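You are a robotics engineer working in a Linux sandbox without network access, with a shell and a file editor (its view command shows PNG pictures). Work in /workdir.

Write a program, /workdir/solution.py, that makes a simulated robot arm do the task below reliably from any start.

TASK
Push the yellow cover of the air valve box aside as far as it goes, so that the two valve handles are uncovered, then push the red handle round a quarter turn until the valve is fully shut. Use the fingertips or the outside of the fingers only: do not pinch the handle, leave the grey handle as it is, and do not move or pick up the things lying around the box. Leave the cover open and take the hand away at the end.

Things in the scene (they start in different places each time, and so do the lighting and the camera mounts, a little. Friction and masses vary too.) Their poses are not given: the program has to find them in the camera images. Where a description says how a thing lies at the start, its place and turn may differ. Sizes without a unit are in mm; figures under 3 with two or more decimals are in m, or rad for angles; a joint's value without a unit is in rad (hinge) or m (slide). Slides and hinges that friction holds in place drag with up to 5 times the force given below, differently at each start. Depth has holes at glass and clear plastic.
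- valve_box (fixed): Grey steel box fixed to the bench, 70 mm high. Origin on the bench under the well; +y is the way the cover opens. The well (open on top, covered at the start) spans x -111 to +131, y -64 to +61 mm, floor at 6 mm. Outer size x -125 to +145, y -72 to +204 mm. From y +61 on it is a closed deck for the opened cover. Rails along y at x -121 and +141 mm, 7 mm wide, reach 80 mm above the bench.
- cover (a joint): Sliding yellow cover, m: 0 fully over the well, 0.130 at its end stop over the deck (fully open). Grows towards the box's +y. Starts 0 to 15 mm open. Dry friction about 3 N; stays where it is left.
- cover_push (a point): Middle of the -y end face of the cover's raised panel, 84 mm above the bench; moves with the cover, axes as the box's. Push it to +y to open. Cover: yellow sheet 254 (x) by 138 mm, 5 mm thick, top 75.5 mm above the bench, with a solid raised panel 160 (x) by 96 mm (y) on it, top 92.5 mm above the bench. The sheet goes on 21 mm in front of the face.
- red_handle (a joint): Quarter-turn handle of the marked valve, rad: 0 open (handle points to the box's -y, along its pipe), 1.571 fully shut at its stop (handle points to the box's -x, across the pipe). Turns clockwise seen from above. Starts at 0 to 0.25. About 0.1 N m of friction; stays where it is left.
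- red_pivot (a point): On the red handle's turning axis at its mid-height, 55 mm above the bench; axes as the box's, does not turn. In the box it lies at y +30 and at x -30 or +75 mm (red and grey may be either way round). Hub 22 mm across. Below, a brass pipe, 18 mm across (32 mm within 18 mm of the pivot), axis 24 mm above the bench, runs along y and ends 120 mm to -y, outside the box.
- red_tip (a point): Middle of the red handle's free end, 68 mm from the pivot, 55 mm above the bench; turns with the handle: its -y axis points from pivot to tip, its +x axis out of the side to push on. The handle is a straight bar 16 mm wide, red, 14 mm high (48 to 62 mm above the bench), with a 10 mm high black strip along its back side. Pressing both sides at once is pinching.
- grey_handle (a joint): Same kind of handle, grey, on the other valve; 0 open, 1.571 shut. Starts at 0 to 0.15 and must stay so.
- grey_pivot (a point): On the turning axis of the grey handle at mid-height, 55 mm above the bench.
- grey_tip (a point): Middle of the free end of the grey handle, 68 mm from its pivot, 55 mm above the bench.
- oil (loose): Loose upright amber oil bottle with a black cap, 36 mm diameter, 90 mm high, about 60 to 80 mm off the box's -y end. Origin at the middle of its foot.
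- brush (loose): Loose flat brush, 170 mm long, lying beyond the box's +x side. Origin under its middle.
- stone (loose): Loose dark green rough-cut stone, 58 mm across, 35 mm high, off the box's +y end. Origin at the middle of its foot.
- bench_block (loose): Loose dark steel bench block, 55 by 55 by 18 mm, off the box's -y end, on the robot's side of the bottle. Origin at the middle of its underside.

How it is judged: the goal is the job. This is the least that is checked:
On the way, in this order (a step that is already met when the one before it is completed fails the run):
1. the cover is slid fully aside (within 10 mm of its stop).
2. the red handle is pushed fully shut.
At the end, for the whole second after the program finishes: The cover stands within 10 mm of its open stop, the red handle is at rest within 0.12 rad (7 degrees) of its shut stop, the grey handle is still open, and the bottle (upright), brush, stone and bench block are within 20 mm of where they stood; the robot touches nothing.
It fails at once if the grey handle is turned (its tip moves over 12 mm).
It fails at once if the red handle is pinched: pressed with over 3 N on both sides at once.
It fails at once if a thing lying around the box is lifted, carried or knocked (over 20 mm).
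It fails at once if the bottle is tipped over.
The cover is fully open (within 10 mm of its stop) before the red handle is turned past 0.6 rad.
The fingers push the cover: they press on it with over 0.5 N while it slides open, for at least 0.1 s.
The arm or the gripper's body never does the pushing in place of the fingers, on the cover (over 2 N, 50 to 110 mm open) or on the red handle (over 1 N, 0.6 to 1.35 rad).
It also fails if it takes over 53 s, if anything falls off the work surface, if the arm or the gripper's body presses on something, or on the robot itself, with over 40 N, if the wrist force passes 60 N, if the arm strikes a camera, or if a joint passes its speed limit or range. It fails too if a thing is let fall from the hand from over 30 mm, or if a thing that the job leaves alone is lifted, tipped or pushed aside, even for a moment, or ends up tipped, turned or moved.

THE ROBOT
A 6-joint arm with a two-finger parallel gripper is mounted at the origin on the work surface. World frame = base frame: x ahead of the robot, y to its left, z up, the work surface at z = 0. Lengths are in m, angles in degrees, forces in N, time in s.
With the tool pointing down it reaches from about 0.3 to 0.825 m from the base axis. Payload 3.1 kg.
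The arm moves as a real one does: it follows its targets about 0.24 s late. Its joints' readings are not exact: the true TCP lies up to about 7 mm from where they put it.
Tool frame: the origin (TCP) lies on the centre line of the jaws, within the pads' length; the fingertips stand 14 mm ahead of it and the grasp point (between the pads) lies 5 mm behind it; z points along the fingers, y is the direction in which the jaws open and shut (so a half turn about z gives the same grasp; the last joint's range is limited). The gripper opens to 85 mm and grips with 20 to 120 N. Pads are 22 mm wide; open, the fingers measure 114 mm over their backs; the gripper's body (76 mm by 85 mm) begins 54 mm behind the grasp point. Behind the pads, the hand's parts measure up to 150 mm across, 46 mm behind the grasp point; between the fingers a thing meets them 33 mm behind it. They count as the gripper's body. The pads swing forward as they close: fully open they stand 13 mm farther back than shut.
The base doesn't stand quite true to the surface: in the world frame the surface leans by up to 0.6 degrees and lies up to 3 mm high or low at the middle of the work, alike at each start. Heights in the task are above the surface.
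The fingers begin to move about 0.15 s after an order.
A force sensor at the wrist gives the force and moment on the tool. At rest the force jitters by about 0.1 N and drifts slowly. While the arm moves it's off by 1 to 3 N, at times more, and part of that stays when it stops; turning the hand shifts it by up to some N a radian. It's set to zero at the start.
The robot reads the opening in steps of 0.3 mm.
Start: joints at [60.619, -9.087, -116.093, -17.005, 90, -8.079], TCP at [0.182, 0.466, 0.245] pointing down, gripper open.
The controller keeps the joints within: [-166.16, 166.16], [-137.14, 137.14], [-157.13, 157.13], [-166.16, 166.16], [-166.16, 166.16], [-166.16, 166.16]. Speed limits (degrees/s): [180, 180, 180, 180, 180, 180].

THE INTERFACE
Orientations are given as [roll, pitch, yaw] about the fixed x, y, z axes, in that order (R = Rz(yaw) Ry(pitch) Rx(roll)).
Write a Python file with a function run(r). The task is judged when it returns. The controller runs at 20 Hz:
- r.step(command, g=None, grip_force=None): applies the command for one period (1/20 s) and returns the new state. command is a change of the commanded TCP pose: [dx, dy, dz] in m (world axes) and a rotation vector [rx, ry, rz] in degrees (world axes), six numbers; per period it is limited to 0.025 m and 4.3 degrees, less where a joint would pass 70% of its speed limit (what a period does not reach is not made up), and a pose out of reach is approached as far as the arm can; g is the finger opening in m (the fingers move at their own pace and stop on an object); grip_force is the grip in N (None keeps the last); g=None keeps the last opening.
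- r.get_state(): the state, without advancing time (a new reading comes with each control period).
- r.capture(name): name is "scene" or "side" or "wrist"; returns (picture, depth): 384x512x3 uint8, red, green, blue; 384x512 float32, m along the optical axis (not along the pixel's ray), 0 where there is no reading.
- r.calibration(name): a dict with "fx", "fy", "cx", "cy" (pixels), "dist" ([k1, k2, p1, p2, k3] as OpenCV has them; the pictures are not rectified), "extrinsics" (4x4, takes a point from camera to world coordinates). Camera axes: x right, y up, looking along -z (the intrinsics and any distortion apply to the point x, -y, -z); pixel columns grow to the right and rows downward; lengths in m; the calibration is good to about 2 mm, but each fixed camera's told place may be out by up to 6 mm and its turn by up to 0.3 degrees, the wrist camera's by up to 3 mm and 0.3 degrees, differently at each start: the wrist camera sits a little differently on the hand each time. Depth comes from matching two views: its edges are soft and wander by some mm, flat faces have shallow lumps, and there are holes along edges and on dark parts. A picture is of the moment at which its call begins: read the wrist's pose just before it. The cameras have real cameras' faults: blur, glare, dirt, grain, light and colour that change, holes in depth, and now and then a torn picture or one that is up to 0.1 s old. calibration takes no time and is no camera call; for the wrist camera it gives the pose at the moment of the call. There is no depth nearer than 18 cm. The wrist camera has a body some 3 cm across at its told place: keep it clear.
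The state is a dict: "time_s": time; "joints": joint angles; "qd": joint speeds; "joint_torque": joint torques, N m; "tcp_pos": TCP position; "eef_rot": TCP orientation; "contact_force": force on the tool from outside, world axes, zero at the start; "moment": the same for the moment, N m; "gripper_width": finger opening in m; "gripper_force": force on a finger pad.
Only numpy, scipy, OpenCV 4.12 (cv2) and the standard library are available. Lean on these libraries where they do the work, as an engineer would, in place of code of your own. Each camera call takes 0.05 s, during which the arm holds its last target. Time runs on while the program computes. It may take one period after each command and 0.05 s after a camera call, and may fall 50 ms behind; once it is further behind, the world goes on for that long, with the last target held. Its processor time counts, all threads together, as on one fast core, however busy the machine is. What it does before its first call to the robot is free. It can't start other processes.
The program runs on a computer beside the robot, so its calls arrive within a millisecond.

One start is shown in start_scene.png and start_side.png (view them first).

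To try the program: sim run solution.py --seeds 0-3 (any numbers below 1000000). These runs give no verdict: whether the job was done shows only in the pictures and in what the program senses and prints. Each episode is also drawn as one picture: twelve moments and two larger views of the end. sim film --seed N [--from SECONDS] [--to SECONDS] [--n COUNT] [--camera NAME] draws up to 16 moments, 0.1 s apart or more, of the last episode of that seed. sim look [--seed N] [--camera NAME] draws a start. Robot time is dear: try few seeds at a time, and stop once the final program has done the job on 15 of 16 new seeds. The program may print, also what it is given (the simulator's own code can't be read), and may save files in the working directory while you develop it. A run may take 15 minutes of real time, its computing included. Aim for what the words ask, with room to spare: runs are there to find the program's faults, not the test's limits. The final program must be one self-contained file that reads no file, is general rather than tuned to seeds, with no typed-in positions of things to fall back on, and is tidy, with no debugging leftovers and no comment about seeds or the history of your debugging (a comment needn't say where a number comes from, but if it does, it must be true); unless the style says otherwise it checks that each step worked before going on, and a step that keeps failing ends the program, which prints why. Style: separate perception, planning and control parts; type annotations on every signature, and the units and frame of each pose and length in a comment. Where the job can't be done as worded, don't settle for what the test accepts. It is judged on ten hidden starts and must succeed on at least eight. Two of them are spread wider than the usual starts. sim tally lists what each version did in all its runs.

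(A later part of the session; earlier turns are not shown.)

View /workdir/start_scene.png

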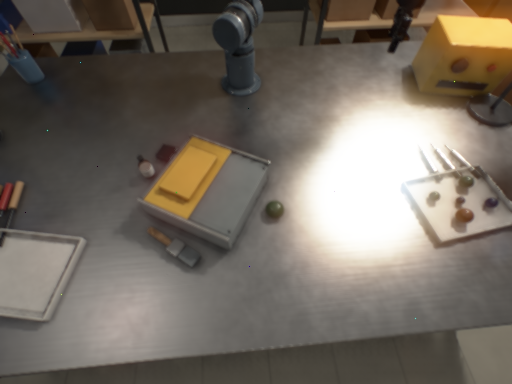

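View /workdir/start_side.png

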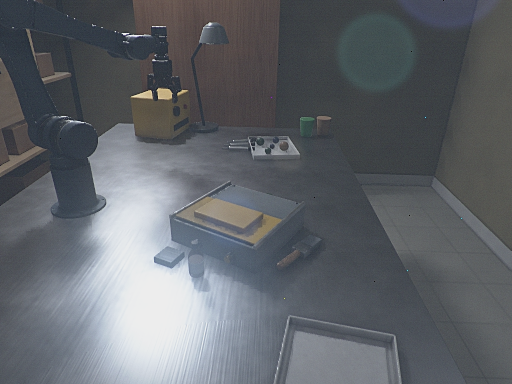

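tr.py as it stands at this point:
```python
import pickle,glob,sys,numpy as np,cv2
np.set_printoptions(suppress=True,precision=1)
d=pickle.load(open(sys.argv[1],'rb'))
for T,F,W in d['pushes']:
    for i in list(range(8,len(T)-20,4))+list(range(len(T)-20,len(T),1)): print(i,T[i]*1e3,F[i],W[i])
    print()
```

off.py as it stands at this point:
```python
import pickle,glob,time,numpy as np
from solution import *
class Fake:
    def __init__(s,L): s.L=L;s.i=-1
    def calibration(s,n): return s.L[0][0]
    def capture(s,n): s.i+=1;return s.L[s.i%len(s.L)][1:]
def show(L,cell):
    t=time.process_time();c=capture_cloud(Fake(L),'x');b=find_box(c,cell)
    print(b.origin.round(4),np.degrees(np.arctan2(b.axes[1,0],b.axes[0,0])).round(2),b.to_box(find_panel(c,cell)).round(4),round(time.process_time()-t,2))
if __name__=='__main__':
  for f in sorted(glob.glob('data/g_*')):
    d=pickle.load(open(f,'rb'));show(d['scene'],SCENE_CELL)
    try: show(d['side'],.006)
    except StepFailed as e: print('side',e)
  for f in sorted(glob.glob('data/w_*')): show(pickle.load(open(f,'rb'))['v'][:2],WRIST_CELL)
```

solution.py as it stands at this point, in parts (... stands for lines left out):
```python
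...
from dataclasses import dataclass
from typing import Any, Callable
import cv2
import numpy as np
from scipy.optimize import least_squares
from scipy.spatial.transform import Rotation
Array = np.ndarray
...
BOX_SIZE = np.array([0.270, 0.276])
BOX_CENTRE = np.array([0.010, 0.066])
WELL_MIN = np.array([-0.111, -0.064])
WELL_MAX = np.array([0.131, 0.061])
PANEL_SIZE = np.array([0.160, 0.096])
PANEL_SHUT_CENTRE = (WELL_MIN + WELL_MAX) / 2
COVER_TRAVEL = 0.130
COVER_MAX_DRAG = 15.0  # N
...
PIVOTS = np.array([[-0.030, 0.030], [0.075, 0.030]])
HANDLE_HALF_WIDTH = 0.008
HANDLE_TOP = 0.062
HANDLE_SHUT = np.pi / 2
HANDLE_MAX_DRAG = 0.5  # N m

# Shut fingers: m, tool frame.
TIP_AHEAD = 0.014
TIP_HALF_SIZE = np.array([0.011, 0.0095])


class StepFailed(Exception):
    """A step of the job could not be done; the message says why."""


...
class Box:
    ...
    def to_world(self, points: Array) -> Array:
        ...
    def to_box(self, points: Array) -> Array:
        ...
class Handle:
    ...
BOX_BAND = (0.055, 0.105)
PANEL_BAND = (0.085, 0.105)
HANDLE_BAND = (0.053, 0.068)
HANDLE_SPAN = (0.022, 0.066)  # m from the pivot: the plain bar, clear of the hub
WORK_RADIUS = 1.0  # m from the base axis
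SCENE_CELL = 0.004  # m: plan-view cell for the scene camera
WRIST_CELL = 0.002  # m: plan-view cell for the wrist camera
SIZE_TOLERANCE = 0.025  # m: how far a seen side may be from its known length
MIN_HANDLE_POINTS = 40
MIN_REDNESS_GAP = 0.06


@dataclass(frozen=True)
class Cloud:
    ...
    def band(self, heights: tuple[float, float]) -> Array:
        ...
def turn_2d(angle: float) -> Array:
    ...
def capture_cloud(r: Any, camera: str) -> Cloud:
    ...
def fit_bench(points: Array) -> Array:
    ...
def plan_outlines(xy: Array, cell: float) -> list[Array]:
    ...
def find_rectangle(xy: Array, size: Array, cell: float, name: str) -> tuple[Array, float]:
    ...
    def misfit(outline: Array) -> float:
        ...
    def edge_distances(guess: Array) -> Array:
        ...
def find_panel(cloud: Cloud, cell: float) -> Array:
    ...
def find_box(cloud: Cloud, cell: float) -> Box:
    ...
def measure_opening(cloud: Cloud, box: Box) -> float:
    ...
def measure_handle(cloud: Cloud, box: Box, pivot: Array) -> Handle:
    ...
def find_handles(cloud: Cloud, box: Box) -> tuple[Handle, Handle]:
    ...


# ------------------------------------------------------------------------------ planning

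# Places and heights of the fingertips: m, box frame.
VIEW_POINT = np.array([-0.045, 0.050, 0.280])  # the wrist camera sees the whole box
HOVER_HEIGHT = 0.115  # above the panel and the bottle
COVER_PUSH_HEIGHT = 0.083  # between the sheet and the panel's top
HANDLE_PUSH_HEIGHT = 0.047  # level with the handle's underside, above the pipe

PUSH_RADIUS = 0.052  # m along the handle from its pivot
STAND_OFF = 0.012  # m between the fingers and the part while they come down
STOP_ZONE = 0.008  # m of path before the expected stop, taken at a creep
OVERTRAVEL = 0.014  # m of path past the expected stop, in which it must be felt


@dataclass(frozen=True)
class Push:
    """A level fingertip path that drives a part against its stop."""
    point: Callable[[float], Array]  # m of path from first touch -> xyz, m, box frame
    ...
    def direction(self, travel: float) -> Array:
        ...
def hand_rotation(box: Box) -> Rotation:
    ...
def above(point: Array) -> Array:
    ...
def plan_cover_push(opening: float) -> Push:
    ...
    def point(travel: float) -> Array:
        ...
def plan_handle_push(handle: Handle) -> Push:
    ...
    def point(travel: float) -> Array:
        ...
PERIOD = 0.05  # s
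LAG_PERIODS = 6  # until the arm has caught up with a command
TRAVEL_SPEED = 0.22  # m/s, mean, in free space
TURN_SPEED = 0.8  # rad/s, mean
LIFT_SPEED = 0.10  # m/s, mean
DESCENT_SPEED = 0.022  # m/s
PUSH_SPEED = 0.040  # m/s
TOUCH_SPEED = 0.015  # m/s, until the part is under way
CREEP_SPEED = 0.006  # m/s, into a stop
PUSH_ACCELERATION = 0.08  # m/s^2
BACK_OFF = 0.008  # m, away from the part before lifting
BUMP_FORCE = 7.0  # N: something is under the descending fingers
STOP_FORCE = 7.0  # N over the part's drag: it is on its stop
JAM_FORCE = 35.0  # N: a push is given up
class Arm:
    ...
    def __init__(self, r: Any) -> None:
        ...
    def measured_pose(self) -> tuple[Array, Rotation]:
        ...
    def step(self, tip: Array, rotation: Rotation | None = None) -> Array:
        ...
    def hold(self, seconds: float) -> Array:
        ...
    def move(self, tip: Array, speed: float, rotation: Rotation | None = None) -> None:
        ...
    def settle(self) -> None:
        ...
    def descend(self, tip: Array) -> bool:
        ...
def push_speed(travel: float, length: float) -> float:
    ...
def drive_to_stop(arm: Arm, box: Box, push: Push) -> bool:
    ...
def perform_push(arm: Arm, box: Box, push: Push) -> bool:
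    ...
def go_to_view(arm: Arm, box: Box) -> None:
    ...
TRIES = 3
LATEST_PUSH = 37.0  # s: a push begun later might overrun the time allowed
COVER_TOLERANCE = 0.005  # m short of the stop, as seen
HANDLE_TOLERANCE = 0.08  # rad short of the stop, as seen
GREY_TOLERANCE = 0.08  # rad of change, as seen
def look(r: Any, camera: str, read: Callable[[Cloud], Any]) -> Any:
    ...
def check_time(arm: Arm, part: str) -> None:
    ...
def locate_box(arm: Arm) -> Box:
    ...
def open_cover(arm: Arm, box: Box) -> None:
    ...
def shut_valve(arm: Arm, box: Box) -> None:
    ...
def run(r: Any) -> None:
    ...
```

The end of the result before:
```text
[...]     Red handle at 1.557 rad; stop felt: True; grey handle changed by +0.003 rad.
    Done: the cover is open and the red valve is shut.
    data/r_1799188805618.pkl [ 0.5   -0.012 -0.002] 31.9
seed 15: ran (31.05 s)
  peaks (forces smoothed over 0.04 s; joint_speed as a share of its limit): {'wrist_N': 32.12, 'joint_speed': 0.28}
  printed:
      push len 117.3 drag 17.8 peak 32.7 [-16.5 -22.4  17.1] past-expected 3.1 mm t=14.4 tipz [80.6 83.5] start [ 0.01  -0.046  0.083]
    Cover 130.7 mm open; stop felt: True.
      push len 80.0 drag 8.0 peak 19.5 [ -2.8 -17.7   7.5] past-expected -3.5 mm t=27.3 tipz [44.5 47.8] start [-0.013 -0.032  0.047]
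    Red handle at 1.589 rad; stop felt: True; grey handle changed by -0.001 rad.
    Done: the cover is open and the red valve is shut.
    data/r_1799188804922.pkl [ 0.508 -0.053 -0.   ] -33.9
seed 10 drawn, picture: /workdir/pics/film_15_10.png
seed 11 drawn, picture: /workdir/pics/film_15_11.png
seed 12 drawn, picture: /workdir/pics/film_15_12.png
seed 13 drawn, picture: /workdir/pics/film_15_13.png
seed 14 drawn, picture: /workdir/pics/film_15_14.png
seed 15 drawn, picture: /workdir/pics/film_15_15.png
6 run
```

```bash
cd /workdir; python3 tr.py data/r_1799188779198.pkl | head -66; python3 tr.py data/r_1799188805618.pkl | head -60;  sim film --seed 13 --from 8 --to 16 --n 9 --camera wrist; sim film --seed 13 --from 13 --to 16 --n 4 --camera side
```

```text
8 [  9.9 -68.7  96.9] [ 0.1  0.1 -0.1] 0.0
12 [  9.6 -67.3  96.4] [-0.4 -0.3 -0.1] 0.0
16 [  9.7 -63.2  95.9] [-0.2  0.4 -0.5] 0.0
20 [  9.6 -59.5  95.3] [-0.3  0.2 -0.4] 0.0
24 [  9.5 -56.3  94.9] [-0.1 -0.3 -0.4] 0.0
28 [  9.6 -54.6  96.1] [ 0.2 -3.5 -1.5] -0.0
32 [  9.7 -51.5  96.6] [-0.9 -3.7 -1.5] -0.0
36 [  9.8 -47.7  96.8] [-1.3 -3.5 -1.7] -0.0
40 [  9.8 -41.8  96.9] [-1.9 -3.5 -1.3] -0.0
44 [  9.9 -34.2  96.9] [-2.3 -3.4 -0.2] -0.0
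48 [ 10.1 -26.2  97.1] [-2.7 -3.3 -0.6] -0.0
52 [ 10.1 -18.2  97.1] [-3.3 -3.2  0.2] -0.0
56 [ 10.1 -10.2  97.1] [-3.9 -3.6  0.5] -0.0
60 [10.1 -2.2 97.1] [-3.9 -3.5  1.7] -0.0
64 [10.1  5.8 97.1] [-4.  -3.   1.5] -0.0
68 [10.1 13.8 97.2] [-3.8 -3.2  0.9] -0.0
72 [10.1 21.8 97.2] [-4.1 -3.2  1.2] -0.0
76 [10.1 29.8 97.3] [-3.4 -2.7  1.3] -0.0
80 [10.1 37.8 97.4] [-2.2 -3.  -1.2] -0.0
84 [ 9.9 45.8 97.6] [ 0.4 -4.1 -1.9] -0.0
88 [ 9.8 54.8 98. ] [ 0.4  0.  -0.3] -0.0
92 [ 9.5 60.  98. ] [ 2.6 -3.1 -1.5] -0.0
96 [ 9.7 62.9 97.9] [-7.4 -3.3  7.3] -0.0
100 [ 9.7 64.7 97.9] [-7.9 -3.1  7.8] -0.0
104 [ 9.7 65.9 97.9] [-8.2 -3.2  7.7] -0.0
108 [ 9.7 67.2 97.9] [-8.3 -3.1  7.8] -0.0
112 [ 9.7 68.4 97.9] [-8.4 -3.6  8. ] -0.0
116 [ 9.7 69.6 97.9] [-8.7 -3.2  8.1] -0.0
120 [ 9.7 70.8 97.9] [-8.9 -3.3  7.9] -0.0
124 [ 9.8 72.  97.9] [-8.8 -3.1  8.2] -0.0
128 [ 9.8 73.2 97.9] [-8.8 -3.1  8.1] -0.0
132 [ 9.8 74.4 97.9] [-9.2 -3.3  8. ] -0.0
136 [ 9.8 75.6 97.9] [-9.3 -3.3  7.8] -0.0
140 [ 9.8 76.8 97.9] [-9.3 -3.   8.1] -0.0
144 [ 9.8 78.  97.9] [-9.3 -3.2  7.8] -0.0
147 [ 9.8 78.4 97.9] [-10.2  -4.8   8.4] -0.0
148 [ 9.8 78.4 97.9] [-10.5  -5.4   8.6] -0.0
149 [ 9.8 78.5 97.9] [-10.9  -5.9   8.9] -0.0
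150 [ 9.8 78.5 97.9] [-11.1  -6.4   9. ] -0.0
151 [ 9.8 78.5 97.9] [-11.5  -7.2   9.3] -0.0
152 [ 9.8 78.5 97.9] [-12.   -7.7   9.5] -0.0
153 [ 9.8 78.5 97.9] [-12.3  -8.2   9.6] -0.0
154 [ 9.8 78.6 97.9] [-12.7  -8.8   9.6] -0.0
155 [ 9.8 78.6 97.9] [-12.9  -9.1  10. ] -0.0
156 [ 9.8 78.6 97.9] [-13.2  -9.6  10.3] -0.0
157 [ 9.8 78.6 97.9] [-13.6 -10.3  10.5] -0.0
158 [ 9.8 78.6 97.9] [-13.9 -10.6  10.6] -0.0
159 [ 9.8 78.7 97.9] [-14.2 -11.3  10.8] -0.0
160 [ 9.8 78.6 97.9] [-14.2 -11.1  10.8] -0.0
161 [ 9.8 78.6 97.9] [-14.3 -11.1  10.8] -0.0
162 [ 9.8 78.6 97.9] [-14.2 -11.1  10.7] -0.0
163 [ 9.8 78.6 97.9] [-14.4 -10.7  10.7] -0.0
164 [ 9.8 78.6 97.9] [-14.8  -7.9  11.4] -0.0
165 [ 9.8 78.5 97.9] [-14.5  -5.8  11.1] -0.0
166 [ 9.9 78.5 97.9] [-14.3  -4.6  11.1] -0.0

8 [100.8 -30.   60. ] [ 0.3 -0.2  0.1] 0.0
12 [ 97.3 -30.4  56.6] [ 0.3 -0.1 -0.6] 0.0
16 [ 95.4 -31.2  59.3] [-0.6 -0.2  0. ] 0.0
20 [ 92.7 -31.7  60.8] [ 0.2  0.1 -0.1] 0.0
24 [ 89.9 -32.   61.2] [ 3.2  0.1 -1.6] 0.0
28 [ 86.8 -32.1  61.2] [ 3.  -0.9 -1.7] 0.0
32 [ 83.7 -32.1  61.2] [ 3.2 -0.6 -2.2] 0.0
36 [ 80.2 -31.8  61.2] [ 3.3 -0.4 -1.9] 0.0
40 [ 74.6 -31.   61.3] [ 3.2 -0.4 -2.1] -0.0
44 [ 67.6 -29.3  61.3] [ 3.4 -0.3 -2.1] -0.0
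8 [  9.4 -70.4  96.4] [ 0.1 -0.3  0.2] 0.0
12 [  8.3 -68.5  94.3] [-0.1  0.3 -0.3] 0.0
16 [  9.1 -65.1  95.5] [-0.2  0.2  0. ] 0.0
20 [  9.7 -61.8  96.6] [0.7 0.2 0.1] 0.0
24 [  9.8 -58.9  97.1] [ 1.1 -2.6 -1.3] -0.0
28 [  9.5 -57.9  98.1] [-4.  -7.5  3. ] -0.0
32 [ 10.2 -53.5  98.1] [ 1.2 -3.4  2.8] -0.0
36 [ 10.1 -51.1  98.2] [  8.  -11.4  -3.9] -0.0
40 [ 10.1 -45.7  98.2] [  7.8 -11.7  -4.5] -0.0
44 [ 10.1 -38.4  98.2] [  8.2 -11.3  -4.8] -0.0
48 [ 10.1 -30.5  98.2] [  7.3 -11.2  -5.3] -0.0
52 [ 10.1 -22.5  98.2] [  7.8 -10.5  -5.1] -0.0
56 [ 10.1 -14.5  98.1] [  8.3 -11.2  -5.4] -0.0
60 [10.1 -6.5 98.1] [  8.4 -11.4  -5.7] -0.0
64 [10.1  1.5 98.1] [  8.8 -10.5  -6.4] -0.0
68 [10.1  9.4 98.1] [  8.5 -11.5  -5.7] -0.0
72 [10.  17.4 98.1] [  8.8 -11.6  -6. ] -0.0
76 [10.  25.4 98.1] [  9.6 -11.8  -6.4] -0.0
80 [10.  33.4 98.1] [ 10.1 -11.1  -6.5] -0.0
84 [10.  41.4 98.1] [  9.4 -11.2  -7.2] -0.0
88 [10.  49.3 98. ] [  9.6 -11.1  -6.6] -0.0
92 [10. 56. 98.] [ 10.3 -10.9  -7.3] -0.0
96 [10.  59.8 98. ] [ 10.1 -11.1  -7.4] -0.0
100 [ 9.9 61.5 98.1] [  8.8 -11.   -6.4] -0.0
104 [ 9.9 62.9 98.1] [  9.2 -11.1  -6.8] -0.0
108 [ 9.9 64.1 98.1] [  9.1 -10.8  -6.8] -0.0
112 [ 9.9 65.3 98.1] [  9.4 -11.   -6.6] -0.0
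116 [ 9.9 66.5 98.1] [  9.7 -10.9  -6.7] -0.0
120 [ 9.9 67.7 98.1] [  9.6 -10.7  -6.6] -0.0
124 [ 9.9 68.9 98. ] [  9.7 -10.8  -6.6] -0.0
128 [ 9.9 70.1 98. ] [  9.4 -11.   -6.8] -0.0
132 [ 9.9 71.3 98. ] [  9.2 -11.   -6.9] -0.0
136 [ 9.9 72.5 98. ] [  9.3 -11.2  -7. ] -0.0
140 [ 9.9 73.7 98. ] [  9.4 -11.1  -7. ] -0.0
143 [ 9.9 74.6 98. ] [  9.5 -11.2  -7. ] -0.0
144 [ 9.9 74.9 98. ] [  9.4 -11.2  -7.3] -0.0
145 [ 9.9 75.2 98. ] [  9.7 -11.1  -7.1] -0.0
146 [ 9.9 75.5 98. ] [  9.5 -11.1  -7.4] -0.0
147 [ 9.9 75.8 98. ] [  9.5 -11.   -7.2] -0.0
148 [ 9.9 75.8 98.1] [ 11.2 -13.2  -9.2] -0.0
149 [ 9.9 75.9 98.1] [ 12.5 -15.  -10.8] -0.0
150 [ 9.9 75.9 98.1] [ 13.6 -16.5 -12.2] -0.0
151 [ 9.8 75.9 98.1] [ 14.7 -18.  -13.6] -0.0
152 [ 9.8 76.  98.2] [ 11.9 -17.7 -11.7] -0.0
153 [ 9.7 76.  98.2] [ 14.  -19.9 -13.3] -0.0
154 [ 9.7 76.1 98.2] [ 15.8 -21.7 -15. ] -0.0
155 [ 9.7 76.1 98.2] [ 17.  -22.8 -16.1] -0.0
156 [ 9.7 76.1 98.2] [ 17.2 -22.7 -16.2] -0.0
157 [ 9.7 76.1 98.2] [ 17.2 -22.7 -16.2] -0.0
158 [ 9.7 76.1 98.2] [ 17.1 -22.7 -16.1] -0.0
159 [ 9.6 76.  98.2] [ 14.6 -19.8 -12. ] -0.0
160 [ 9.5 75.9 98.3] [ 10.3 -15.4  -7.6] -0.0
161 [ 9.5 75.8 98.3] [  9.9 -12.8  -6.5] -0.0
162 [ 9.5 75.8 98.3] [  9.5 -10.5  -5.4] -0.0

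8 [-10.6 -31.4  60.7] [ 0.3 -0.2  0. ] 0.0
12 [-13.7 -31.2  58.7] [ 0.6 -0.2 -0.6] 0.0
16 [-16.2 -31.9  60.1] [ 0.5  0.3 -0. ] 0.0
20 [-19.  -32.2  61. ] [ 0.1  0.5 -0.2] 0.0
24 [-21.9 -32.2  61.3] [-0.1 -0.4  0.1] 0.0
picture: /workdir/pics/part_0_13.png
picture: /workdir/pics/part_1_13.png
```

View /workdir/pics/part_0_13.png

```bash
cd /workdir; python3 -c "
import pickle,glob,numpy as np,cv2
np.set_printoptions(suppress=True,precision=1)
for f in sorted(glob.glob('data/r_*')):
    d=pickle.load(open(f,'rb'));T,F,W=d['pushes'][0];i=np.argmax(F[:,1]<-2.2);T2,F2,_=d['pushes'][1]
    print(f,'first touch y %.1f stop y %.1f z %.1f | handle stop y %.1f'%(T[i,1]*1e3,T[:,1].max()*1e3,T[-10,2]*1e3-14,T2[:,1].max()*1e3), 'half thick cover %.1f handle %.1f'%(80.5-T[:,1].max()*1e3,22-T2[:,1].max()*1e3))
a=pickle.load(open(sorted(glob.glob('data/g_*'))[2],'rb'))['wrist'][0][1]
b=pickle.load(open('data/r_1799188779198.pkl','rb'))['caps'][-1][2]
g=lambda x:(255*(x/255.)**.5).astype('u1')[...,::-1]
cv2.imwrite('pics/a.png',np.hstack([cv2.resize(g(x),None,fx=5,fy=5,interpolation=cv2.INTER_CUBIC) for x in (a[210:320,130:230],b[200:310,220:330])]))
"
```

View /workdir/pics/a.png

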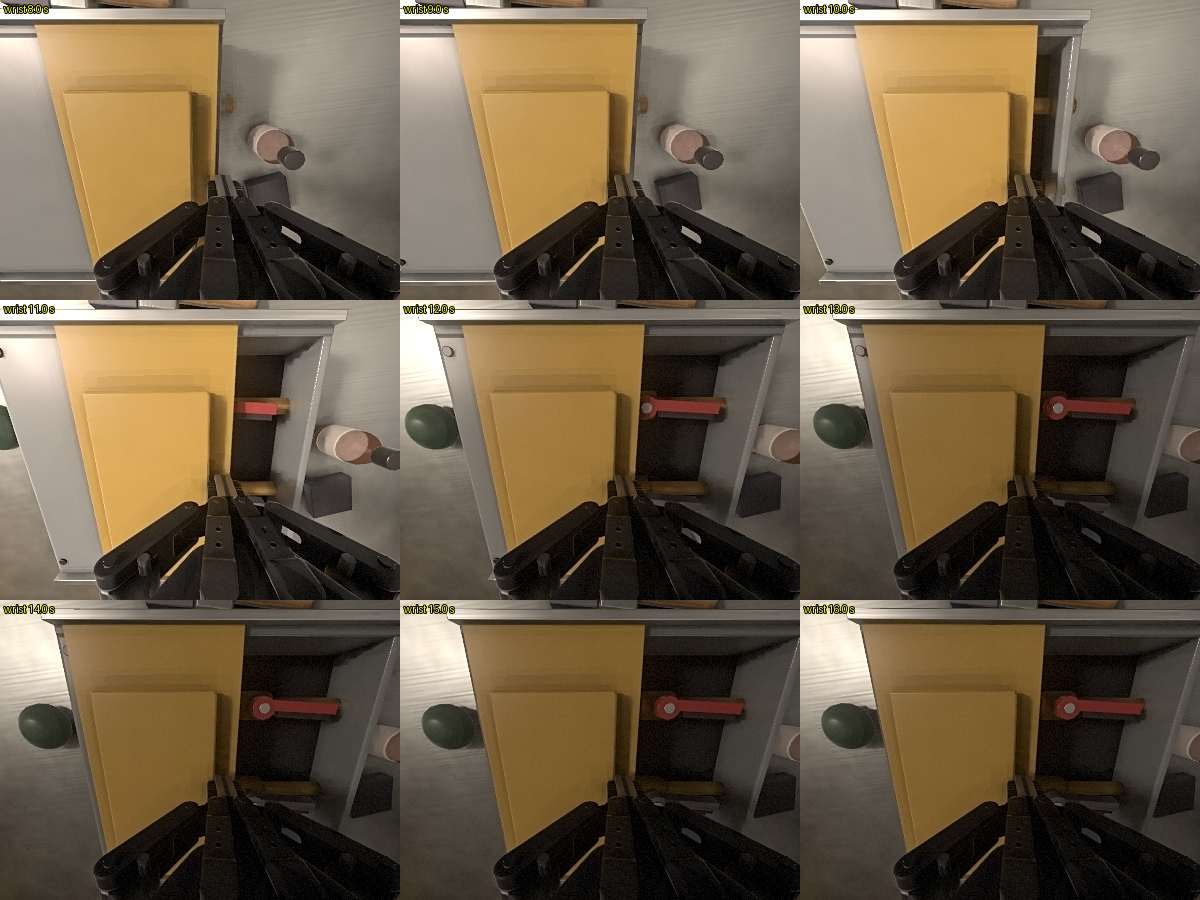

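```text
data/r_1799188719387.pkl first touch y -46.7 stop y 69.2 z 81.0 | handle stop y 9.3 half thick cover 11.3 handle 12.7
data/r_1799188720236.pkl first touch y -48.9 stop y 71.8 z 81.5 | handle stop y 11.4 half thick cover 8.7 handle 10.6
data/r_1799188721081.pkl first touch y -56.3 stop y 72.5 z 82.2 | handle stop y 12.2 half thick cover 8.0 handle 9.8
data/r_1799188777541.pkl first touch y -55.9 stop y 71.0 z 82.9 | handle stop y 10.8 half thick cover 9.5 handle 11.2
data/r_1799188778558.pkl first touch y -51.8 stop y 68.1 z 81.9 | handle stop y 8.9 half thick cover 12.4 handle 13.1
data/r_1799188778596.pkl first touch y -56.4 stop y 72.2 z 83.4 | handle stop y 12.8 half thick cover 8.3 handle 9.2
data/r_1799188779198.pkl first touch y -54.9 stop y 78.7 z 83.9 | handle stop y 13.3 half thick cover 1.8 handle 8.7
data/r_1799188804922.pkl first touch y -44.0 stop y 74.2 z 83.2 | handle stop y 8.9 half thick cover 6.3 handle 13.1
data/r_1799188805618.pkl first touch y -58.9 stop y 76.1 z 84.2 | handle stop y 11.6 half thick cover 4.4 handle 10.4
```

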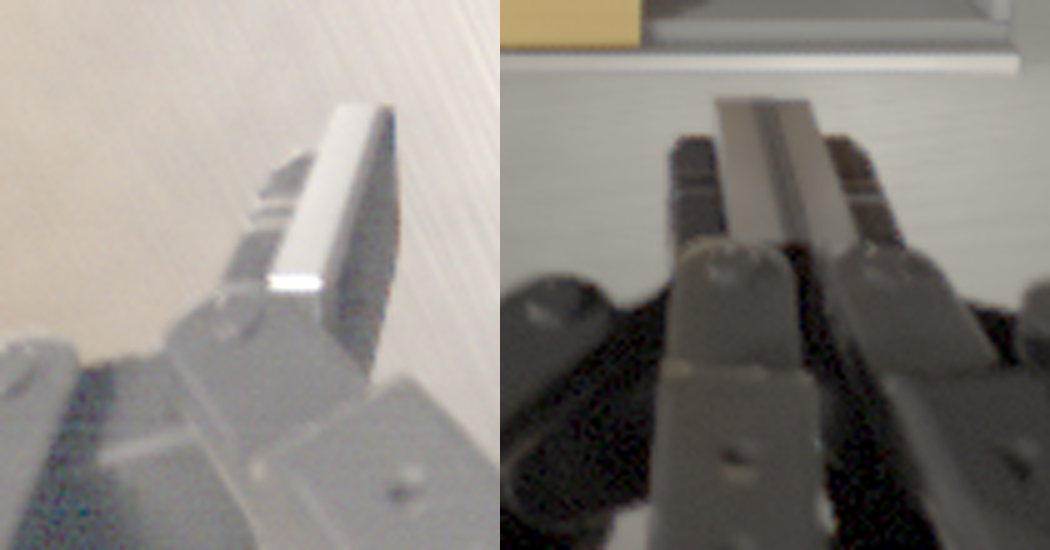

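```bash
cd /workdir; python3 - <<'E'
s=open('solution.py').read()
def rep(a,b):
    global s
    assert s.count(a)==1,a
    s=s.replace(a,b)
rep("COVER_PUSH_HEIGHT = 0.083 ","COVER_PUSH_HEIGHT = 0.0815 ")
rep("OVERTRAVEL = 0.014 ","OVERTRAVEL = 0.020 ")
rep("[0.011, 0.0095])","[0.011, 0.0095])  # y: between the pad's back and the shoulder above it")
open('solution.py','w').write(s)
E
python3 - <<'E'
from off import *
import solution as S
for f in sorted(glob.glob('data/r_*')):
    d=pickle.load(open(f,'rb'));C=[c[1:] for c in d['caps']];b=Box(*d['box']);o=[]
    for L,cell in((C[:3],SCENE_CELL),(C[3:6],WRIST_CELL)):
        c=capture_cloud(Fake(L),'x')
        for t in range(1,26):
            S.SIZE_TOLERANCE=t/1e3
            try: find_box(c,cell);break
            except StepFailed: pass
        o.append(t)
    for L in (C[-6:-3],C[-3:]):
        c=capture_cloud(Fake(L),'x');S.MIN_HANDLE_POINTS=40;r,g=find_handles(c,b)
        for n in range(40,900,20):
            S.MIN_HANDLE_POINTS=n
            try: find_handles(c,b)
            except StepFailed: break
        o.append('n%d red %.2f@%.2f grey %.2f@%.2f'%(n,r.redness,r.angle,g.redness,g.angle))
    print(o)
E
sim run solution.py --seeds 100-107
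```

```text
[13, 11, 'n260 red 0.27@0.13 grey 0.00@-0.03', 'n280 red 0.23@1.59 grey 0.00@-0.02']
[16, 12, 'n260 red 0.29@0.19 grey 0.01@0.03', 'n260 red 0.28@1.57 grey 0.01@0.03']
[13, 14, 'n260 red 0.31@0.05 grey 0.03@0.09', 'n260 red 0.32@1.57 grey 0.03@0.09']
[16, 16, 'n260 red 0.36@0.21 grey 0.01@0.08', 'n260 red 0.36@1.59 grey 0.01@0.09']
[18, 14, 'n280 red 0.32@0.05 grey 0.02@0.01', 'n280 red 0.29@1.60 grey 0.03@0.01']
[16, 14, 'n260 red 0.21@0.09 grey 0.00@0.05', 'n240 red 0.24@1.58 grey 0.00@0.05']
[12, 11, 'n260 red 0.36@0.08 grey 0.03@0.06', 'n260 red 0.36@1.57 grey 0.03@0.07']
[17, 13, 'n260 red 0.34@0.03 grey 0.00@0.12', 'n240 red 0.26@1.59 grey -0.00@0.11']
[21, 13, 'n260 red 0.33@0.20 grey 0.02@0.12', 'n220 red 0.32@1.56 grey 0.02@0.12']
seed 100: ran (30.85 s)
  peaks (forces smoothed over 0.04 s; joint_speed as a share of its limit): {'wrist_N': 20.44, 'joint_speed': 0.28}
  printed:
    Cover 130.9 mm open; stop felt: True.
    Red handle at 1.583 rad; stop felt: True; grey handle changed by -0.002 rad.
    Done: the cover is open and the red valve is shut.
seed 101: ran (32.45 s, 0.05 s of it while the program computed)
  peaks (forces smoothed over 0.04 s; joint_speed as a share of its limit): {'wrist_N': 19.24, 'joint_speed': 0.29}
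  printed:
    Cover 131.4 mm open; stop felt: True.
    Red handle at 1.591 rad; stop felt: True; grey handle changed by +0.004 rad.
    Done: the cover is open and the red valve is shut.
seed 102: ran (31.75 s)
  peaks (forces smoothed over 0.04 s; joint_speed as a share of its limit): {'wrist_N': 20.38, 'joint_speed': 0.35}
  printed:
    Cover 130.8 mm open; stop felt: True.
    Red handle at 1.568 rad; stop felt: True; grey handle changed by -0.005 rad.
    Done: the cover is open and the red valve is shut.
seed 103: ran (33.4 s)
  peaks (forces smoothed over 0.04 s; joint_speed as a share of its limit): {'wrist_N': 18.75, 'joint_speed': 0.28}
  printed:
    Cover 130.3 mm open; stop felt: True.
    Red handle at 1.573 rad; stop felt: True; grey handle changed by -0.000 rad.
    Done: the cover is open and the red valve is shut.
seed 104: ran (31.5 s)
  peaks (forces smoothed over 0.04 s; joint_speed as a share of its limit): {'wrist_N': 22.53, 'joint_speed': 0.27}
  printed:
    Cover 130.8 mm open; stop felt: True.
    Red handle at 1.584 rad; stop felt: True; grey handle changed by +0.002 rad.
    Done: the cover is open and the red valve is shut.
seed 105: ran (31.55 s)
  peaks (forces smoothed over 0.04 s; joint_speed as a share of its limit): {'wrist_N': 14.45, 'joint_speed': 0.25}
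  printed:
    Cover 130.9 mm open; stop felt: True.
    Red handle at 1.588 rad; stop felt: True; grey handle changed by +0.005 rad.
    Done: the cover is open and the red valve is shut.
seed 106: ran (30.65 s)
  peaks (forces smoothed over 0.04 s; joint_speed as a share of its limit): {'wrist_N': 16.81, 'joint_speed': 0.31}
  printed:
    Cover 130.8 mm open; stop felt: True.
    Red handle at 1.565 rad; stop felt: True; grey handle changed by -0.001 rad.
    Done: the cover is open and the red valve is shut.
seed 107: ran (30.35 s)
  peaks (forces smoothed over 0.04 s; joint_speed as a share of its limit): {'wrist_N': 19.32, 'joint_speed': 0.3}
  printed:
    Cover 130.8 mm open; stop felt: True.
    Red handle at 1.573 rad; stop felt: True; grey handle changed by -0.002 rad.
    Done: the cover is open and the red valve is shut.
seed 100 drawn, picture: /workdir/pics/film_23_100.png
seed 101 drawn, picture: /workdir/pics/film_23_101.png
seed 102 drawn, picture: /workdir/pics/film_23_102.png
seed 103 drawn, picture: /workdir/pics/film_23_103.png
seed 104 drawn, picture: /workdir/pics/film_23_104.png
seed 105 drawn, picture: /workdir/pics/film_23_105.png
seed 106 drawn, picture: /workdir/pics/film_23_106.png
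seed 107 drawn, picture: /workdir/pics/film_23_107.png
8 run
```

```bash
cd /workdir; sed -i 's/^SIZE_TOLERANCE = 0.025 /SIZE_TOLERANCE = 0.040 /' solution.py; grep -n '^SIZE_TOL\|^OVERTR\|^COVER_PUSH' solution.py
cat solution.py > retry.py; cat >> retry.py <<'E'

_p=perform_push;_n=[0]
def perform_push(arm,box,push):
    _n[0]+=1
    if _n[0]==CUT[0]: push=Push(push.point,push.length-0.030,push.max_drag)
    return _p(arm,box,push)
_l=locate_box;CUT=[0]
def locate_box(arm):
    b=_l(arm);CUT[0]=1 if b.origin[1]<0 else 2;return b
E
sim run retry.py --seeds 0-1
```

```text
77:SIZE_TOLERANCE = 0.040  # m: how far a seen side may be from its known length
223:COVER_PUSH_HEIGHT = 0.0815  # between the sheet and the panel's top
229:OVERTRAVEL = 0.020  # m of path past the expected stop, in which it must be felt
seed 0: ran (43.9 s, 0.05 s of it while the program computed)
  peaks (forces smoothed over 0.04 s; joint_speed as a share of its limit): {'wrist_N': 32.54, 'joint_speed': 0.26}
  printed:
    Cover 115.1 mm open; stop felt: False.
    Cover 131.0 mm open; stop felt: True.
    Red handle at 1.584 rad; stop felt: True; grey handle changed by -0.003 rad.
    Done: the cover is open and the red valve is shut.
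seed 1: ran (44.15 s)
  peaks (forces smoothed over 0.04 s; joint_speed as a share of its limit): {'wrist_N': 33.02, 'joint_speed': 0.25}
  printed:
    Cover 130.8 mm open; stop felt: True.
    Red handle at 1.306 rad; stop felt: False; grey handle changed by +0.009 rad.
    Red handle at 1.583 rad; stop felt: True; grey handle changed by +0.008 rad.
    Done: the cover is open and the red valve is shut.
seed 0 drawn, picture: /workdir/pics/film_25_0.png
seed 1 drawn, picture: /workdir/pics/film_25_1.png
2 run
```

```bash
cd /workdir; sim run solution.py --seeds 200-207 | grep -v printed; sim run solution.py --seeds 208-215 | grep -v printed; sim tally
```

```text
seed 200: ran (31.55 s, 0.05 s of it while the program computed)
  peaks (forces smoothed over 0.04 s; joint_speed as a share of its limit): {'wrist_N': 27.85, 'joint_speed': 0.27}
    Cover 130.5 mm open; stop felt: True.
    Red handle at 1.572 rad; stop felt: True; grey handle changed by +0.001 rad.
    Done: the cover is open and the red valve is shut.
seed 201: ran (32.15 s)
  peaks (forces smoothed over 0.04 s; joint_speed as a share of its limit): {'wrist_N': 22.19, 'joint_speed': 0.28}
    Cover 130.4 mm open; stop felt: True.
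    Red handle at 1.563 rad; stop felt: True; grey handle changed by +0.004 rad.
    Done: the cover is open and the red valve is shut.
seed 202: ran (32.51 s, 0.06 s of it while the program computed)
  peaks (forces smoothed over 0.04 s; joint_speed as a share of its limit): {'wrist_N': 22.02, 'joint_speed': 0.28}
    Cover 130.7 mm open; stop felt: True.
    Red handle at 1.580 rad; stop felt: True; grey handle changed by +0.001 rad.
    Done: the cover is open and the red valve is shut.
seed 203: ran (31.8 s, 0.05 s of it while the program computed)
  peaks (forces smoothed over 0.04 s; joint_speed as a share of its limit): {'wrist_N': 20.88, 'joint_speed': 0.28}
    Cover 131.6 mm open; stop felt: True.
    Red handle at 1.591 rad; stop felt: True; grey handle changed by -0.004 rad.
    Done: the cover is open and the red valve is shut.
seed 204: ran (30.5 s)
  peaks (forces smoothed over 0.04 s; joint_speed as a share of its limit): {'wrist_N': 28.9, 'joint_speed': 0.28}
    Cover 131.2 mm open; stop felt: True.
    Red handle at 1.589 rad; stop felt: True; grey handle changed by -0.001 rad.
    Done: the cover is open and the red valve is shut.
seed 205: ran (31.9 s)
  peaks (forces smoothed over 0.04 s; joint_speed as a share of its limit): {'wrist_N': 21.1, 'joint_speed': 0.27}
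    Cover 130.0 mm open; stop felt: True.
    Red handle at 1.564 rad; stop felt: True; grey handle changed by +0.006 rad.
    Done: the cover is open and the red valve is shut.
seed 206: ran (31.85 s, 0.05 s of it while the program computed)
  peaks (forces smoothed over 0.04 s; joint_speed as a share of its limit): {'wrist_N': 24.43, 'joint_speed': 0.35}
    Cover 130.9 mm open; stop felt: True.
    Red handle at 1.588 rad; stop felt: True; grey handle changed by -0.001 rad.
    Done: the cover is open and the red valve is shut.
seed 207: ran (30.4 s)
  peaks (forces smoothed over 0.04 s; joint_speed as a share of its limit): {'wrist_N': 24.39, 'joint_speed': 0.31}
    Cover 130.3 mm open; stop felt: True.
    Red handle at 1.563 rad; stop felt: True; grey handle changed by -0.001 rad.
    Done: the cover is open and the red valve is shut.
seed 200 drawn, picture: /workdir/pics/film_33_200.png
seed 201 drawn, picture: /workdir/pics/film_33_201.png
seed 202 drawn, picture: /workdir/pics/film_33_202.png
seed 203 drawn, picture: /workdir/pics/film_33_203.png
seed 204 drawn, picture: /workdir/pics/film_33_204.png
seed 205 drawn, picture: /workdir/pics/film_33_205.png
seed 206 drawn, picture: /workdir/pics/film_33_206.png
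seed 207 drawn, picture: /workdir/pics/film_33_207.png
8 run
seed 208: ran (31.7 s, 0.05 s of it while the program computed)
  peaks (forces smoothed over 0.04 s; joint_speed as a share of its limit): {'wrist_N': 33.86, 'joint_speed': 0.24}
    Cover 131.0 mm open; stop felt: True.
    Red handle at 1.582 rad; stop felt: True; grey handle changed by +0.003 rad.
    Done: the cover is open and the red valve is shut.
seed 209: ran (32.05 s, 0.05 s of it while the program computed)
  peaks (forces smoothed over 0.04 s; joint_speed as a share of its limit): {'wrist_N': 27.89, 'joint_speed': 0.29}
    Cover 131.2 mm open; stop felt: True.
    Red handle at 1.603 rad; stop felt: True; grey handle changed by -0.002 rad.
    Done: the cover is open and the red valve is shut.
seed 210: ran (32.2 s, 0.05 s of it while the program computed)
  peaks (forces smoothed over 0.04 s; joint_speed as a share of its limit): {'wrist_N': 23.48, 'joint_speed': 0.34}
    Cover 130.5 mm open; stop felt: True.
    Red handle at 1.560 rad; stop felt: True; grey handle changed by +0.009 rad.
    Done: the cover is open and the red valve is shut.
seed 211: ran (30.95 s, 0.05 s of it while the program computed)
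  peaks (forces smoothed over 0.04 s; joint_speed as a share of its limit): {'wrist_N': 16.1, 'joint_speed': 0.27}
    Cover 130.6 mm open; stop felt: True.
    Red handle at 1.573 rad; stop felt: True; grey handle changed by -0.001 rad.
    Done: the cover is open and the red valve is shut.
seed 212: ran (30.65 s)
  peaks (forces smoothed over 0.04 s; joint_speed as a share of its limit): {'wrist_N': 20.46, 'joint_speed': 0.33}
    Cover 130.7 mm open; stop felt: True.
    Red handle at 1.583 rad; stop felt: True; grey handle changed by -0.000 rad.
    Done: the cover is open and the red valve is shut.
seed 213: ran (31.7 s)
  peaks (forces smoothed over 0.04 s; joint_speed as a share of its limit): {'wrist_N': 36.99, 'joint_speed': 0.28}
    Cover 130.6 mm open; stop felt: True.
    Red handle at 1.563 rad; stop felt: True; grey handle changed by -0.010 rad.
    Done: the cover is open and the red valve is shut.
seed 214: ran (32.95 s, 0.05 s of it while the program computed)
  peaks (forces smoothed over 0.04 s; joint_speed as a share of its limit): {'wrist_N': 21.03, 'joint_speed': 0.31}
    Cover 131.0 mm open; stop felt: True.
    Red handle at 1.595 rad; stop felt: True; grey handle changed by -0.002 rad.
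    Done: the cover is open and the red valve is shut.
seed 215: ran (31.65 s, 0.05 s of it while the program computed)
  peaks (forces smoothed over 0.04 s; joint_speed as a share of its limit): {'wrist_N': 25.62, 'joint_speed': 0.33}
    Cover 131.1 mm open; stop felt: True.
    Red handle at 1.604 rad; stop felt: True; grey handle changed by -0.000 rad.
    Done: the cover is open and the red valve is shut.
seed 208 drawn, picture: /workdir/pics/film_41_208.png
seed 209 drawn, picture: /workdir/pics/film_41_209.png
seed 210 drawn, picture: /workdir/pics/film_41_210.png
seed 211 drawn, picture: /workdir/pics/film_41_211.png
seed 212 drawn, picture: /workdir/pics/film_41_212.png
seed 213 drawn, picture: /workdir/pics/film_41_213.png
seed 214 drawn, picture: /workdir/pics/film_41_214.png
seed 215 drawn, picture: /workdir/pics/film_41_215.png
8 run
version 1, grab.py: 4 runs, on seeds 0-3; peak wrist force 1 N, highest fall 0 mm, largest shift of a thing to be left alone 0 mm
version 2, grab2.py: 2 runs, on seeds 0-1; peak wrist force 40 N, highest fall 0 mm, largest shift of a thing to be left alone 0 mm
version 3, dev.py: 3 runs, on seeds 0-2; peak wrist force 29 N, highest fall 0 mm, largest shift of a thing to be left alone 0 mm
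version 4, dev.py: 6 runs, on seeds 10-15; peak wrist force 33 N, highest fall 0 mm, largest shift of a thing to be left alone 0 mm
version 5, solution.py: 8 runs, on seeds 100-107; peak wrist force 22 N, highest fall 0 mm, largest shift of a thing to be left alone 0 mm
version 6, retry.py: 2 runs, on seeds 0-1; peak wrist force 33 N, highest fall 0 mm, largest shift of a thing to be left alone 0 mm
version 7, solution.py as it stands: 16 runs, on seeds 200-215; peak wrist force 37 N, highest fall 0 mm, largest shift of a thing to be left alone 0 mm
```

```bash
cd /workdir; python3 -c "
import cv2,glob,numpy as np
fs=sorted(glob.glob('pics/film_33_*')+glob.glob('pics/film_41_*'))
t=[cv2.imread(f)[675:955,120:500] for f in fs]
cv2.imwrite('pics/ends.png',np.vstack([np.hstack(t[i:i+4]) for i in range(0,16,4)]))"; grep -nE 'seed|pickle|open\(|debug' solution.py; sim tally | tail -1
```

View /workdir/pics/ends.png

```text
version 7, solution.py as it stands: 16 runs, on seeds 200-215; peak wrist force 37 N, highest fall 0 mm, largest shift of a thing to be left alone 0 mm
```

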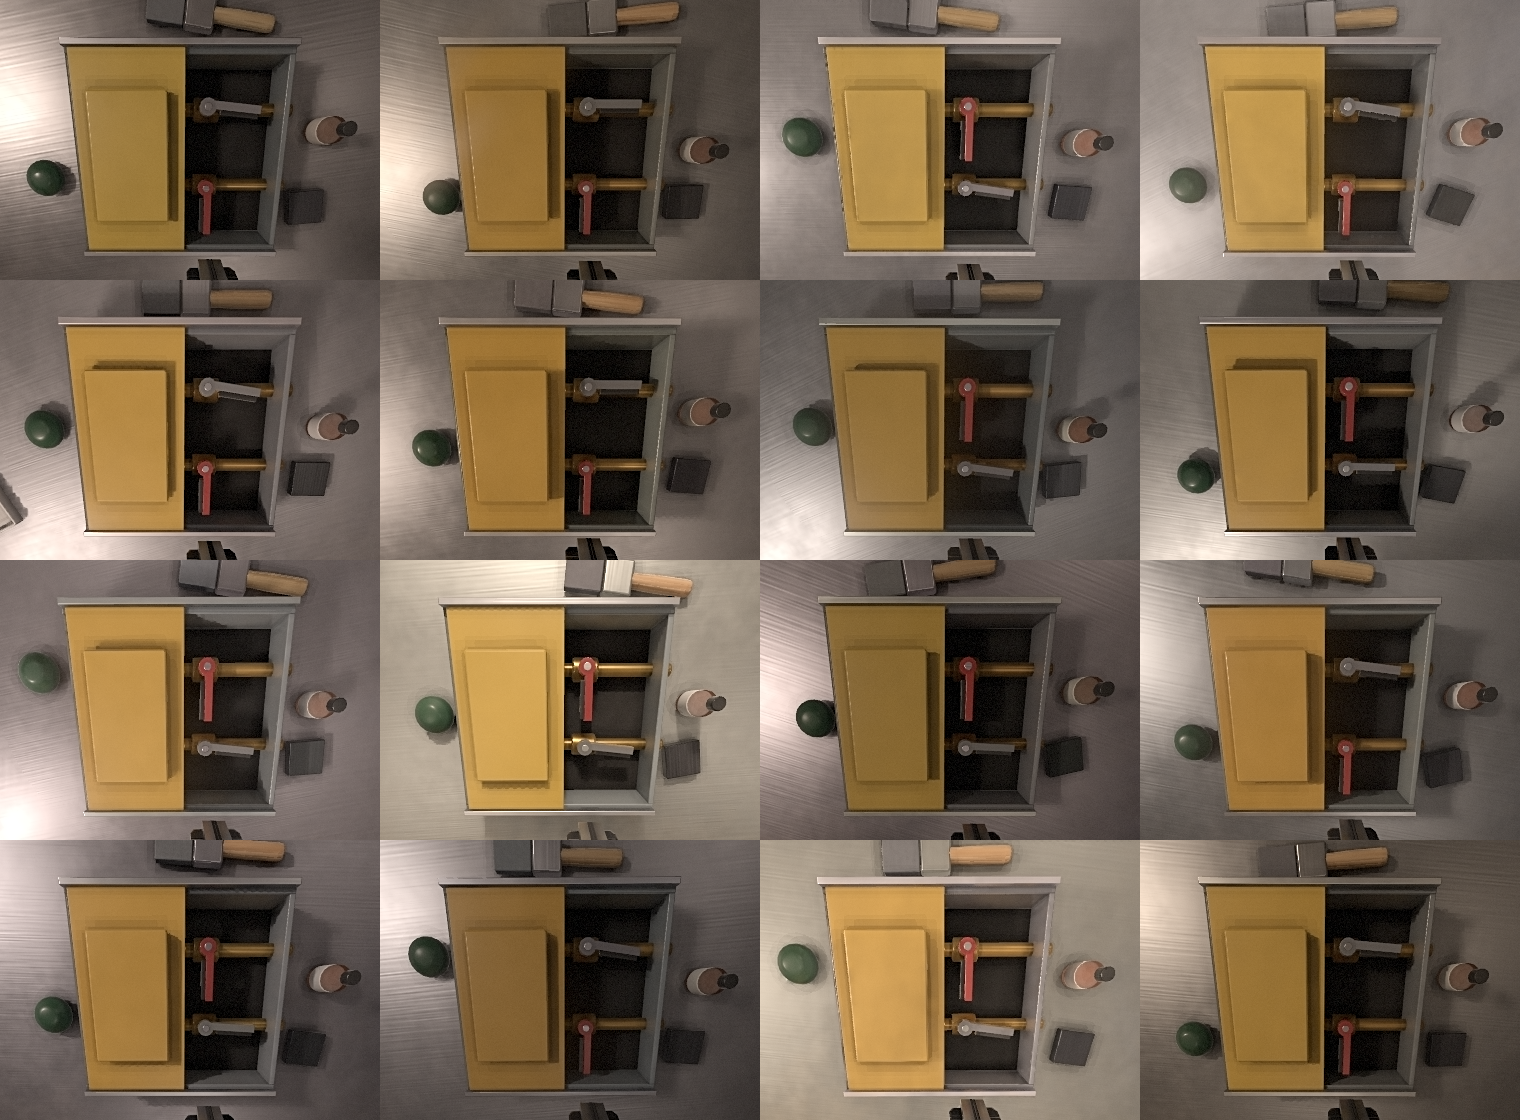

